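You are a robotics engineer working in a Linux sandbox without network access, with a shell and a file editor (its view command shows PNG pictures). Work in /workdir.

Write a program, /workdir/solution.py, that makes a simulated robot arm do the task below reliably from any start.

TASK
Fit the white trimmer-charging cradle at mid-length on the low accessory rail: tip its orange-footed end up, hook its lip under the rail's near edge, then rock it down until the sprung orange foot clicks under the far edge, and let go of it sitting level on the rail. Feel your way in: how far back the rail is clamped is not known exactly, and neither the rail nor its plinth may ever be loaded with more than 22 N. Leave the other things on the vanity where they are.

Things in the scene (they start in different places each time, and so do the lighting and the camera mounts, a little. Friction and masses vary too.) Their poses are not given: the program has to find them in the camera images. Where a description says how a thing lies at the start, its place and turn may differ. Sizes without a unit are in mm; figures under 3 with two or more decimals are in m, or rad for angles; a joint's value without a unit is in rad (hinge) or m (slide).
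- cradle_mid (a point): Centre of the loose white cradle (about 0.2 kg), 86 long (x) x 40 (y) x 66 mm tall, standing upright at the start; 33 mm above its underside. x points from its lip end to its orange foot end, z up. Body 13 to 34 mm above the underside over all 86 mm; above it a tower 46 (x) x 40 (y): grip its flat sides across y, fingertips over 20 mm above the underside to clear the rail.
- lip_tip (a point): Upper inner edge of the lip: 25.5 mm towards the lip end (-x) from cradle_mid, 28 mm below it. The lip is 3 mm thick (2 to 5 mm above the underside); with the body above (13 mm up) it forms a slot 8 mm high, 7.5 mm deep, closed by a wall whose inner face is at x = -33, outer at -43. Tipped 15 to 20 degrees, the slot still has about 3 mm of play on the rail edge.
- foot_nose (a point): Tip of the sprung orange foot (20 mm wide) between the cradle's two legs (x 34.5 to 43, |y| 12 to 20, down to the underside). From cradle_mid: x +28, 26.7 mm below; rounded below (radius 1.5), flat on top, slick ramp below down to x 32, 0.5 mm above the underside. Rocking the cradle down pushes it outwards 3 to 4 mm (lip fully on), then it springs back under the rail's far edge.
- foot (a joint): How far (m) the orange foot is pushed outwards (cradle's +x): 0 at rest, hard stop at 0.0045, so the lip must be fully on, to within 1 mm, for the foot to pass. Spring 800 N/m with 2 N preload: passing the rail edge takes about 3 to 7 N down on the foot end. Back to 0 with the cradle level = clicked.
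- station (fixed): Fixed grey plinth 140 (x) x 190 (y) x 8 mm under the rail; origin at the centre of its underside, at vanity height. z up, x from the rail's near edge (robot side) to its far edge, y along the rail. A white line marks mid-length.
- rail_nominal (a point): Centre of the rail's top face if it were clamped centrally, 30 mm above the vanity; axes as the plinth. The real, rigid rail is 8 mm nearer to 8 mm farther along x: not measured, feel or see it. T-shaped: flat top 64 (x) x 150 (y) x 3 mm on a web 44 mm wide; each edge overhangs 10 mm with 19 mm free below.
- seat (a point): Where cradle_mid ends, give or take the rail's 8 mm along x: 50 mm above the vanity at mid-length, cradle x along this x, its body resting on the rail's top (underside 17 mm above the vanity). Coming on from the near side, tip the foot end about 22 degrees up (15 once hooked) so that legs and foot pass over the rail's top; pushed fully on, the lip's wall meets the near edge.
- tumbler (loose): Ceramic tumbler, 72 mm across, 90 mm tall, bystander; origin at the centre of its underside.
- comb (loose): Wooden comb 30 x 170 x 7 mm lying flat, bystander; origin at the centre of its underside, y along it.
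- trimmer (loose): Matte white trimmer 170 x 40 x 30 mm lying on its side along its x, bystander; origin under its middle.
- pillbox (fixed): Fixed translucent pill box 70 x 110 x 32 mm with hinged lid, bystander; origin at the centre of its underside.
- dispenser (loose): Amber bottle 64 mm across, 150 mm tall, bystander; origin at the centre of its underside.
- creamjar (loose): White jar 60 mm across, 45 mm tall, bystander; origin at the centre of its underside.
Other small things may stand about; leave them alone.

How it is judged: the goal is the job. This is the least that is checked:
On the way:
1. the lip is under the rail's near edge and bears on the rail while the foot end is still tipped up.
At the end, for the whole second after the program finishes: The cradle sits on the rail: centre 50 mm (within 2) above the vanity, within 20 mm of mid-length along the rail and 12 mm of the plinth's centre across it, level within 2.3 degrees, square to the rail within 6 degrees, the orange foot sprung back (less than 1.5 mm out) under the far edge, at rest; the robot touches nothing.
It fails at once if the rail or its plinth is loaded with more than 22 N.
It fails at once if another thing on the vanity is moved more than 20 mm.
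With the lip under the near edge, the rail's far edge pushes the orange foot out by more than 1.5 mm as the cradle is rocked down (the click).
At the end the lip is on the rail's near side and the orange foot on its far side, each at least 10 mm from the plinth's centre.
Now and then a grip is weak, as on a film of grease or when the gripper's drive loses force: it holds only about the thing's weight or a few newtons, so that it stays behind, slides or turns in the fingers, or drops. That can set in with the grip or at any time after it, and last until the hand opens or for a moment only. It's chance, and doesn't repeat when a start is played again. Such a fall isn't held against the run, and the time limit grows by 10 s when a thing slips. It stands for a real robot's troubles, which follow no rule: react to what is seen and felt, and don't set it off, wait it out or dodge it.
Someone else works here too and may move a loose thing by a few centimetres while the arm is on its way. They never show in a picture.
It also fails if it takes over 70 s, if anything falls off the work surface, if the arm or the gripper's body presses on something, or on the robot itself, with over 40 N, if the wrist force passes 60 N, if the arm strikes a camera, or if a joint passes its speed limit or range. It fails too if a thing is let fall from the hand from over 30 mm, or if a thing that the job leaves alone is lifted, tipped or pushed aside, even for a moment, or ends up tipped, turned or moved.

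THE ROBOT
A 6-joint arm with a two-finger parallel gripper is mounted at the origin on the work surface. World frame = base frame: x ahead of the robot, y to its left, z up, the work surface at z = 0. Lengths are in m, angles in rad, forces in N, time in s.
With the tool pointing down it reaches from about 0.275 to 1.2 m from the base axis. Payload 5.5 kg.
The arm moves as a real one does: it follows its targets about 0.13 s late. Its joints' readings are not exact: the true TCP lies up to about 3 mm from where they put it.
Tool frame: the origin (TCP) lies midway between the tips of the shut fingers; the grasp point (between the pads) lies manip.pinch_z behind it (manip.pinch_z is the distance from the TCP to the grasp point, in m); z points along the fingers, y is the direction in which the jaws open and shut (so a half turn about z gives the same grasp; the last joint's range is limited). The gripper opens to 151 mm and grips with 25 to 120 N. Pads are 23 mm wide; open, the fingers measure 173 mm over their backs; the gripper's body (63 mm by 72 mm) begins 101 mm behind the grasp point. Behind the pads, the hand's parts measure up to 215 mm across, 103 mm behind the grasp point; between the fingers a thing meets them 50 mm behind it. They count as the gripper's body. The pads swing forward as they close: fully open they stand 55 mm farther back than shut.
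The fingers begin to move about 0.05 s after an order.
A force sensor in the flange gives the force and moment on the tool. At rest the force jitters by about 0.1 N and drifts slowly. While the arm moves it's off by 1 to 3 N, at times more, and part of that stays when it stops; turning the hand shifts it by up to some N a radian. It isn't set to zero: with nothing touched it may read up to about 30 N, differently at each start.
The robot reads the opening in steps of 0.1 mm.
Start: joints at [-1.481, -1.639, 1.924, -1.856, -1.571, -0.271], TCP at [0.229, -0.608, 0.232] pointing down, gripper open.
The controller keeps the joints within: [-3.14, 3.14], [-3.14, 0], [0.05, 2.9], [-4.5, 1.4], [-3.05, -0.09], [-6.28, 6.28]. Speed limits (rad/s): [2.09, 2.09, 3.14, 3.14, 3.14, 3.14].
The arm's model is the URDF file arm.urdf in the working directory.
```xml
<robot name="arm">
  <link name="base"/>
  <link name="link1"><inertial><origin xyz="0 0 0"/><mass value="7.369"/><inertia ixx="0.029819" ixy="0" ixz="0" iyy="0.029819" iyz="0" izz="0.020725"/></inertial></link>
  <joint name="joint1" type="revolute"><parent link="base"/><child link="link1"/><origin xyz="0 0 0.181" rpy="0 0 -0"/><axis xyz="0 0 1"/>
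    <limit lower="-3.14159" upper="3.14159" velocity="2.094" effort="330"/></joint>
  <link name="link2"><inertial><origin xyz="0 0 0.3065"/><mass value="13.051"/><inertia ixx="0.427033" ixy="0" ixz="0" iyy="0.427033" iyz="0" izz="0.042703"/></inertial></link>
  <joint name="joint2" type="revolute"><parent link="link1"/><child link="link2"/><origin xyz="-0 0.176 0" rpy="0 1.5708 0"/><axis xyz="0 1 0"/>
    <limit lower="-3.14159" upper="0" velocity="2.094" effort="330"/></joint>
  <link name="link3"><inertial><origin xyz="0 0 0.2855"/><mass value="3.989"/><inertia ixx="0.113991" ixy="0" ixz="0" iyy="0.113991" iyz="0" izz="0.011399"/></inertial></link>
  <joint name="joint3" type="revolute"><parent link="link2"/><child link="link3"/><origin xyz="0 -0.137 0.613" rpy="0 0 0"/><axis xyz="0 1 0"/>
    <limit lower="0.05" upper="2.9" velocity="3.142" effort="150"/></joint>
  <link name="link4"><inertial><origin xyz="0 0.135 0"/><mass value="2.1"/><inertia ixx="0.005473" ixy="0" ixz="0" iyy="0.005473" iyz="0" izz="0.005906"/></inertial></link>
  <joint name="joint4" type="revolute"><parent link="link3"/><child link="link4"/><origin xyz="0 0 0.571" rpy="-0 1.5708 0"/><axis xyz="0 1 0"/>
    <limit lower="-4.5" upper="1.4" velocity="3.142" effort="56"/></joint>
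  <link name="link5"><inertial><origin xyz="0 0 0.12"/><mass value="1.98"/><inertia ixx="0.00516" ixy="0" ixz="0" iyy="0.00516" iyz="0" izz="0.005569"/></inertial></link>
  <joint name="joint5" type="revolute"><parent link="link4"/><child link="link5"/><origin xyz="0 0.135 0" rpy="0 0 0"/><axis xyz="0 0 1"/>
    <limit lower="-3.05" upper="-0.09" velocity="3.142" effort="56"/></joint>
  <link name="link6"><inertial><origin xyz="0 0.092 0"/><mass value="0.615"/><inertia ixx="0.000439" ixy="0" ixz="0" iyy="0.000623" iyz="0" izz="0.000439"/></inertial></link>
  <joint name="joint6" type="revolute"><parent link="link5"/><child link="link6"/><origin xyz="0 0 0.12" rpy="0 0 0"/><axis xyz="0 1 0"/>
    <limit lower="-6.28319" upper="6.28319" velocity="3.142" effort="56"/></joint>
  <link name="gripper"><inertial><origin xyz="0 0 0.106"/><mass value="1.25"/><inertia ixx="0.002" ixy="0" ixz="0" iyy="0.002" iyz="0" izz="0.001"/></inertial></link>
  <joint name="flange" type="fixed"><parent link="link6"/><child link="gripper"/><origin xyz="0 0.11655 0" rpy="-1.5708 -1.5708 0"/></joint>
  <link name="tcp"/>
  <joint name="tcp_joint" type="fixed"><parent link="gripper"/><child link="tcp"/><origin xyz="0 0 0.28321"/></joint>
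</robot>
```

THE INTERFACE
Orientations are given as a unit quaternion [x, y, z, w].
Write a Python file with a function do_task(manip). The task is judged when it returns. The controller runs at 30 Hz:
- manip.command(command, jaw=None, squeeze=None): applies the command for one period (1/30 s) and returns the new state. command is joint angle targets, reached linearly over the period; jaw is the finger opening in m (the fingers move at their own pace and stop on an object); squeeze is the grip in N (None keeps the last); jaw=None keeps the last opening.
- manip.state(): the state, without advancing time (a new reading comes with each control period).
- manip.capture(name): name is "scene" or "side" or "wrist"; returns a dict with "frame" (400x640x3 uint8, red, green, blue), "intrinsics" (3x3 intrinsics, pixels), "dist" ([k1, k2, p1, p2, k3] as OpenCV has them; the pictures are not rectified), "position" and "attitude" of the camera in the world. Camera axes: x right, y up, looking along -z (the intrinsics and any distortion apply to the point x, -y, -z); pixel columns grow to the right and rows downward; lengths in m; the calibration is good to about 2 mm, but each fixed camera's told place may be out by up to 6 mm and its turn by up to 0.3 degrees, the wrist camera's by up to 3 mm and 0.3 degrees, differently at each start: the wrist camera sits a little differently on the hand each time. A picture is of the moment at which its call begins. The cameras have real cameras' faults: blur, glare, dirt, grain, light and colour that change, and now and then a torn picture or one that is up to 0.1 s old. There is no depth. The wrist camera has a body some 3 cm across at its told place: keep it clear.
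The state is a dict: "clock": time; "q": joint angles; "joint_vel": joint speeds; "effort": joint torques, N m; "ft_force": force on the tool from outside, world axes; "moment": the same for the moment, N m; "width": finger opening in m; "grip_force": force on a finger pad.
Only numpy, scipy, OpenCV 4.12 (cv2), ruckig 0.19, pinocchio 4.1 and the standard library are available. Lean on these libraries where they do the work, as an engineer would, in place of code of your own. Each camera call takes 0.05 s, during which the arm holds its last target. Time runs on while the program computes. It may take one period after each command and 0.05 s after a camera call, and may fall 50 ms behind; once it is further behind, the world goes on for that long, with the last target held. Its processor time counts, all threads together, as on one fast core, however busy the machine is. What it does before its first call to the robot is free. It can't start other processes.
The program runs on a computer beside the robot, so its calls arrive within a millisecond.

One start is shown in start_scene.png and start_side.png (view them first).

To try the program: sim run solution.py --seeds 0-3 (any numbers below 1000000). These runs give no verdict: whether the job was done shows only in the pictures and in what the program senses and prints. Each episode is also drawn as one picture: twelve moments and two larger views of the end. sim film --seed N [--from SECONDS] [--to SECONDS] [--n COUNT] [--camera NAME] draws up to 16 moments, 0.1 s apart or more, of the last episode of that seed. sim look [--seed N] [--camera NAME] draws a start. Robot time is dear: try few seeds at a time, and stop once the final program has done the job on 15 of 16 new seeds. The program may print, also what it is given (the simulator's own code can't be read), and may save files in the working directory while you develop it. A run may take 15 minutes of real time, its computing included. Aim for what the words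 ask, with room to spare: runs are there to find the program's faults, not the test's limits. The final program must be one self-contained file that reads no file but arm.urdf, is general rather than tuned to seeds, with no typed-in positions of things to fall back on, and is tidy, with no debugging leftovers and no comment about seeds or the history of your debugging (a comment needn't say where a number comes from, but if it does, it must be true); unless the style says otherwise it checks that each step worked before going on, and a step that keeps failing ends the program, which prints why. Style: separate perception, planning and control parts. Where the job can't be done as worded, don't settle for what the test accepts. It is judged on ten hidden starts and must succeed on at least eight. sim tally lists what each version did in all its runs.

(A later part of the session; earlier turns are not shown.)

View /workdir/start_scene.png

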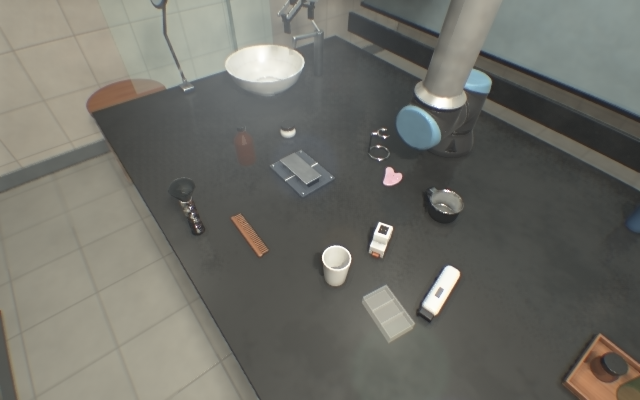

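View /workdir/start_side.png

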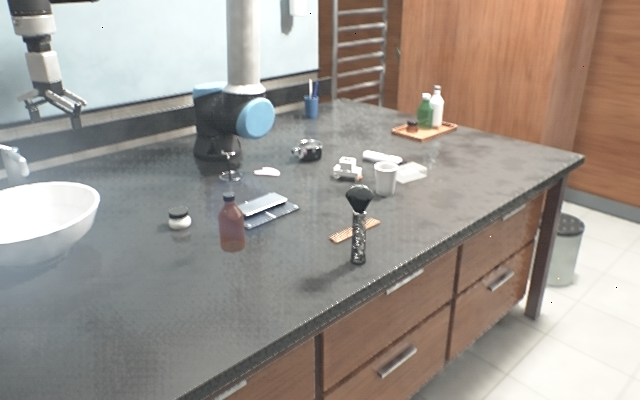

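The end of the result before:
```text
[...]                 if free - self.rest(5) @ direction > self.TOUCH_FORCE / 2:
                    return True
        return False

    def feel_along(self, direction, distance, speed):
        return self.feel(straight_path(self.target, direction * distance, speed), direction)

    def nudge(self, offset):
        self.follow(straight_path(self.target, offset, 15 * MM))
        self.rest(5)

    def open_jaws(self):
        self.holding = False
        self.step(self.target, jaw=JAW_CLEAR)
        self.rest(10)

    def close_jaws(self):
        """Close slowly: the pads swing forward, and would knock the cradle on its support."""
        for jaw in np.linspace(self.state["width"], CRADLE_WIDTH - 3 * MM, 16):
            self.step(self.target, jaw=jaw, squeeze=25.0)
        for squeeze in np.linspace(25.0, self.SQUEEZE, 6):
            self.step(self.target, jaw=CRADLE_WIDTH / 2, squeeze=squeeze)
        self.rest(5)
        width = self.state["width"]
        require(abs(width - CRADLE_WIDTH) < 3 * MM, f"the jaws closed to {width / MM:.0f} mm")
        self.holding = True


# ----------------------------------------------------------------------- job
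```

```bash
cd /workdir; sim run solution.py --seeds 100-107 | tee dev/f1.txt | sed 's/peaks (.*limit)://' | grep -v printed
```

```text
seed 100: ran (34.53 s, 0.8 s of it while the program computed)
   {'wrist_N': 5.9, 'joint_speed': 0.56}
    Done: the cradle sits level on the rail and its foot has sprung back.
seed 101: ran (32.82 s, 0.78 s of it while the program computed)
   {'wrist_N': 6.25, 'joint_speed': 0.55}
    Done: the cradle sits level on the rail and its foot has sprung back.
seed 102: ran (34.39 s, 0.78 s of it while the program computed)
   {'wrist_N': 5.62, 'joint_speed': 0.55}; upsets: ['cradle was moved 26 mm at 4.0 s']
    Done: the cradle sits level on the rail and its foot has sprung back.
seed 103: ran (35.96 s, 0.78 s of it while the program computed)
   {'wrist_N': 6.58, 'joint_speed': 0.57}; upsets: ['cradle was moved 18 mm at 6.1 s']
    17.4 s: the cradle slipped 2 mm and 2 degrees; allowing for it
    Done: the cradle sits level on the rail and its foot has sprung back.
seed 104: ran (33.87 s, 0.76 s of it while the program computed)
   {'wrist_N': 5.86, 'joint_speed': 0.55}
    Done: the cradle sits level on the rail and its foot has sprung back.
seed 105: ran (39.34 s, 0.84 s of it while the program computed)
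   {'wrist_N': 6.26, 'joint_speed': 0.56}; upsets: ['cradle was moved 29 mm at 5.4 s']
    11.2 s: the cradle slipped out of the jaws
    Done: the cradle sits level on the rail and its foot has sprung back.
seed 106: ran (34.07 s, 0.82 s of it while the program computed)
   {'wrist_N': 6.65, 'joint_speed': 0.56}
    Done: the cradle sits level on the rail and its foot has sprung back.
seed 107: ran (34.02 s, 0.77 s of it while the program computed)
   {'wrist_N': 5.99, 'joint_speed': 0.55}
    Done: the cradle sits level on the rail and its foot has sprung back.
seed 100 drawn, picture: /workdir/pics/film_32_100.png
seed 101 drawn, picture: /workdir/pics/film_32_101.png
seed 102 drawn, picture: /workdir/pics/film_32_102.png
seed 103 drawn, picture: /workdir/pics/film_32_103.png
seed 104 drawn, picture: /workdir/pics/film_32_104.png
seed 105 drawn, picture: /workdir/pics/film_32_105.png
seed 106 drawn, picture: /workdir/pics/film_32_106.png
seed 107 drawn, picture: /workdir/pics/film_32_107.png
8 run
```

```bash
cd /workdir; sim run solution.py --seeds 108-115 | tee dev/f2.txt | sed 's/peaks (.*limit)://' | grep -v 'printed\|drawn'; python3 - <<'E'
import cv2,glob,numpy as np
o=[]
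for s in range(100,116):
    im=cv2.imread(glob.glob(f'pics/film_*_{s}.png')[0]);a=cv2.resize(im[800:950,232:382],(240,240),interpolation=2);b=cv2.resize(im[850:990,800:960],(256,240),interpolation=2)
    t=np.hstack([a,b]);cv2.putText(t,str(s),(3,15),0,.5,(0,255,0));o.append(t)
cv2.imwrite('m.png',np.vstack([np.hstack(o[i:i+4]) for i in range(0,16,4)]))
E
```

View /workdir/m.png

```text
seed 108: ran (48.64 s, 0.79 s of it while the program computed)
   {'wrist_N': 6.13, 'joint_speed': 0.56}; upsets: ['cradle was moved 27 mm at 5.6 s']
    15.8 s: the cradle slipped 7 mm and 9 degrees; allowing for it
    21.4 s: the cradle slipped 2 mm and 4 degrees
    22.0 s: the cradle is not home: it leans 15 degrees
    31.6 s: did not feel the lip bear under the rail
    31.9 s: the cradle is not home: it leans 13 degrees
    Done: the cradle sits level on the rail and its foot has sprung back.
seed 109: ran (33.74 s, 0.79 s of it while the program computed)
   {'wrist_N': 6.76, 'joint_speed': 0.56}
    Done: the cradle sits level on the rail and its foot has sprung back.
seed 110: ran (48.59 s, 0.79 s of it while the program computed)
   {'wrist_N': 6.36, 'joint_speed': 0.55}
    20.5 s: the cradle slipped 3 mm and 4 degrees
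    21.0 s: the cradle is not home: it leans 17 degrees
    30.5 s: the cradle slipped 2 mm and 3 degrees
    31.0 s: the cradle is not home: it leans 12 degrees
    Done: the cradle sits level on the rail and its foot has sprung back.
seed 111: ran (40.04 s, 0.79 s of it while the program computed)
   {'wrist_N': 5.72, 'joint_speed': 0.55}
    10.5 s: the cradle slipped out of the jaws
    19.8 s: the cradle slipped 8 mm and 1 degrees; allowing for it
    Done: the cradle sits level on the rail and its foot has sprung back.
seed 112: ran (34.12 s, 0.8 s of it while the program computed)
   {'wrist_N': 5.66, 'joint_speed': 0.56}
    Done: the cradle sits level on the rail and its foot has sprung back.
seed 113: ran (34.09 s, 0.88 s of it while the program computed)
   {'wrist_N': 5.73, 'joint_speed': 0.55}
    Done: the cradle sits level on the rail and its foot has sprung back.
seed 114: ran (33.12 s, 0.8 s of it while the program computed)
   {'wrist_N': 6.12, 'joint_speed': 0.55}
    Done: the cradle sits level on the rail and its foot has sprung back.
seed 115: ran (59.29 s, 0.76 s of it while the program computed)
   {'wrist_N': 16.83, 'joint_speed': 0.57}
    15.6 s: cannot make out the cradle's pose in the jaws
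    33.4 s: the cradle slipped 9 mm and 1 degrees; allowing for it
    40.8 s: did not feel the body land on the near edge
    41.2 s: the cradle is not home: it leans 17 degrees
    Done: the cradle sits level on the rail and its foot has sprung back.
8 run
```

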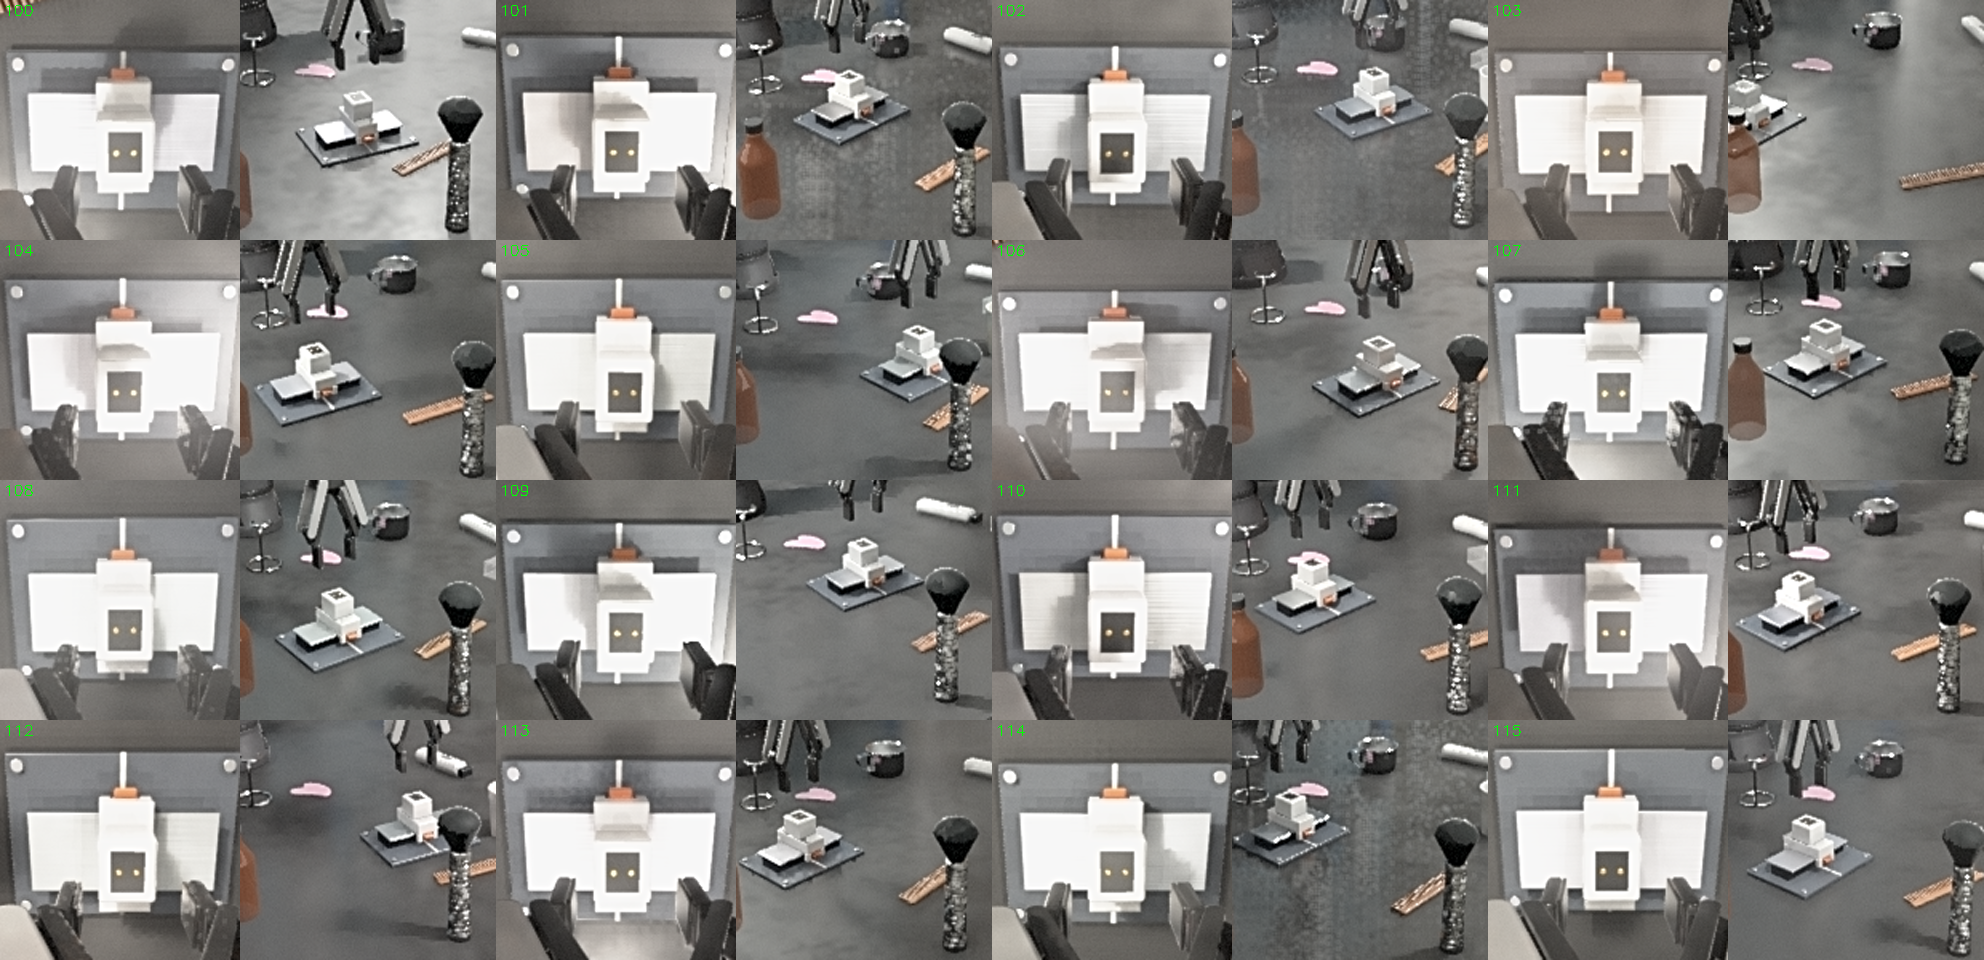

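```bash
cd /workdir; p=$(sim film --seed 115 --from 11 --to 41 --n 16 --camera wrist | awk '{print $2}'); cp $p m2.png; sim tally; wc -l solution.py; grep -n -i 'seed\|debug\|pickle\|open(' solution.py; python3 - <<'E'
import re,collections
s=open('solution.py').read();c=collections.Counter(re.findall(r'\w+',s))
print([n for n in re.findall(r'def (\w+)',s)+re.findall(r'\b[A-Z_]{3,}\b',s) if c[n]==1])
E
```

View /workdir/m2.png

```text
version 1, dev/probe0.py: 1 runs, on seeds 1; peak wrist force 0 N, highest fall 0 mm, largest shift of a thing to be left alone 0 mm
version 2, dev/probe1.py: 5 runs, on seeds 1,5,8,16,21; peak wrist force 2 N, highest fall 0 mm, largest shift of a thing to be left alone 0 mm
version 3, dev/run.py: 1 runs, on seeds 5; peak wrist force 12 N, highest fall 0 mm, largest shift of a thing to be left alone 0 mm
version 4, dev/run.py: 3 runs, on seeds 1,8,16; peak wrist force 16 N, highest fall 0 mm, largest shift of a thing to be left alone 0 mm
version 5, dev/run.py: 6 runs, on seeds 30-35; peak wrist force 17 N, highest fall 0 mm, largest shift of a thing to be left alone 0 mm
version 6, dev/run_40.py: 1 runs, on seeds 40; peak wrist force 6 N, highest fall 0 mm, largest shift of a thing to be left alone 0 mm
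version 7, dev/run_41.py: 1 runs, on seeds 41; peak wrist force 7 N, highest fall 37 mm, largest shift of a thing to be left alone 0 mm
version 8, dev/run_42.py: 1 runs, on seeds 42; peak wrist force 7 N, highest fall 18 mm, largest shift of a thing to be left alone 0 mm
version 9, dev/run_43.py: 1 runs, on seeds 43; peak wrist force 12 N, highest fall 25 mm, largest shift of a thing to be left alone 0 mm
version 10, dev/run_41.py: 1 runs, on seeds 41; peak wrist force 5 N, highest fall 24 mm, largest shift of a thing to be left alone 0 mm
version 11, dev/run.py: 3 runs, on seeds 1,13,22; peak wrist force 7 N, highest fall 0 mm, largest shift of a thing to be left alone 0 mm
version 12, solution.py as it stands: 16 runs, on seeds 100-115; peak wrist force 17 N, highest fall 14 mm, largest shift of a thing to be left alone 0 mm
1032 solution.py
['do_task', 'ROLL', 'INTER_LINEAR', 'BORDER_REPLICATE', 'LOCAL_WORLD_ALIGNED']
```

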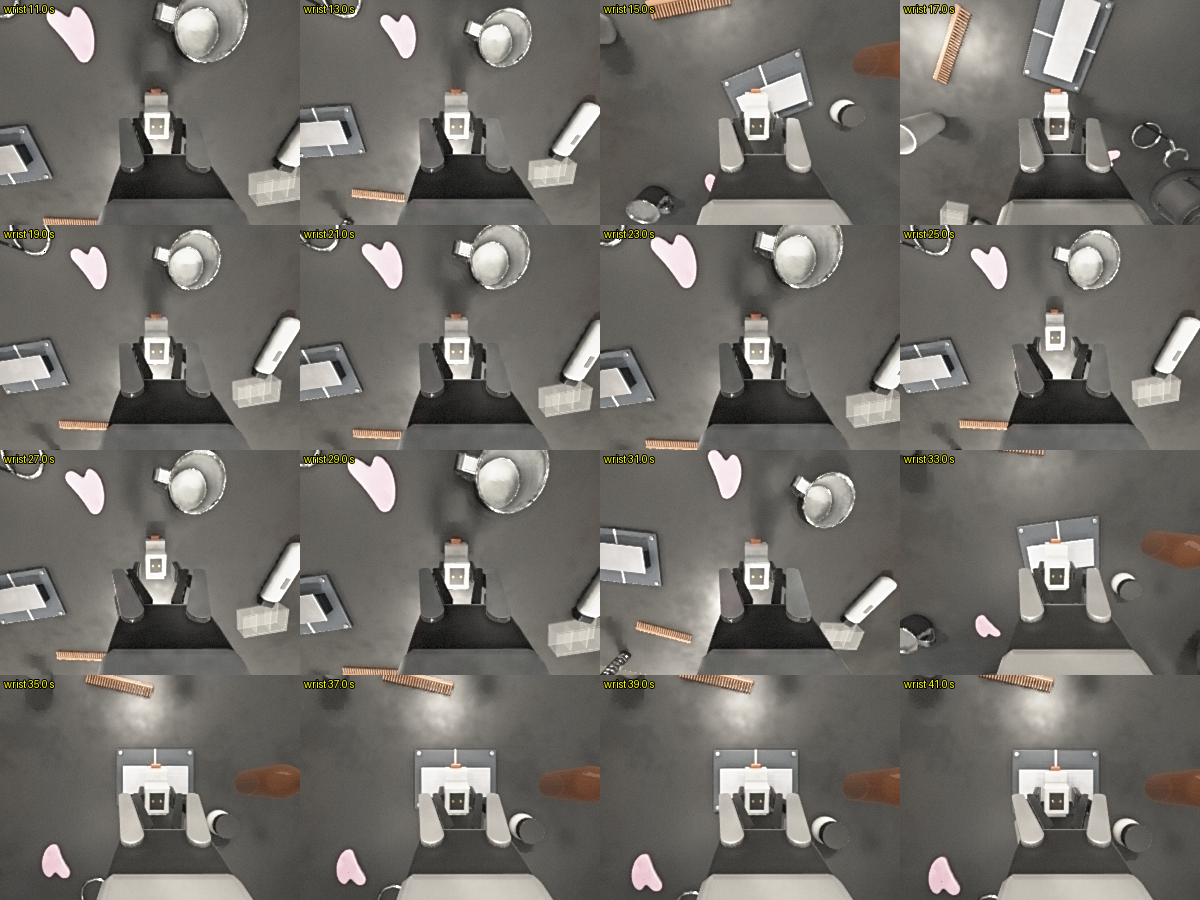

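```bash
cd /workdir; python3 - <<'E'
import cv2,numpy as np
from scipy import ndimage
im=cv2.imread('m2.png').astype('f')
for i in range(16):
    t=im[i//4*225:,i%4*300:][119:133,151:162];w=t[...,2]-t[...,0];w=np.maximum(w-np.median(w)-.3*(w.max()-np.median(w)),0)
    print(11+2*i,'s pin row %.2f'%(119+ndimage.center_of_mass(w)[0]))
E
```

```text
11 s pin row 126.24
13 s pin row 126.20
15 s pin row 125.89
17 s pin row 126.03
19 s pin row 126.24
21 s pin row 126.22
23 s pin row 126.25
25 s pin row 130.34
27 s pin row 124.66
29 s pin row 126.29
31 s pin row 126.21
33 s pin row 125.98
35 s pin row 125.87
37 s pin row 125.91
39 s pin row 125.89
41 s pin row 125.92
```

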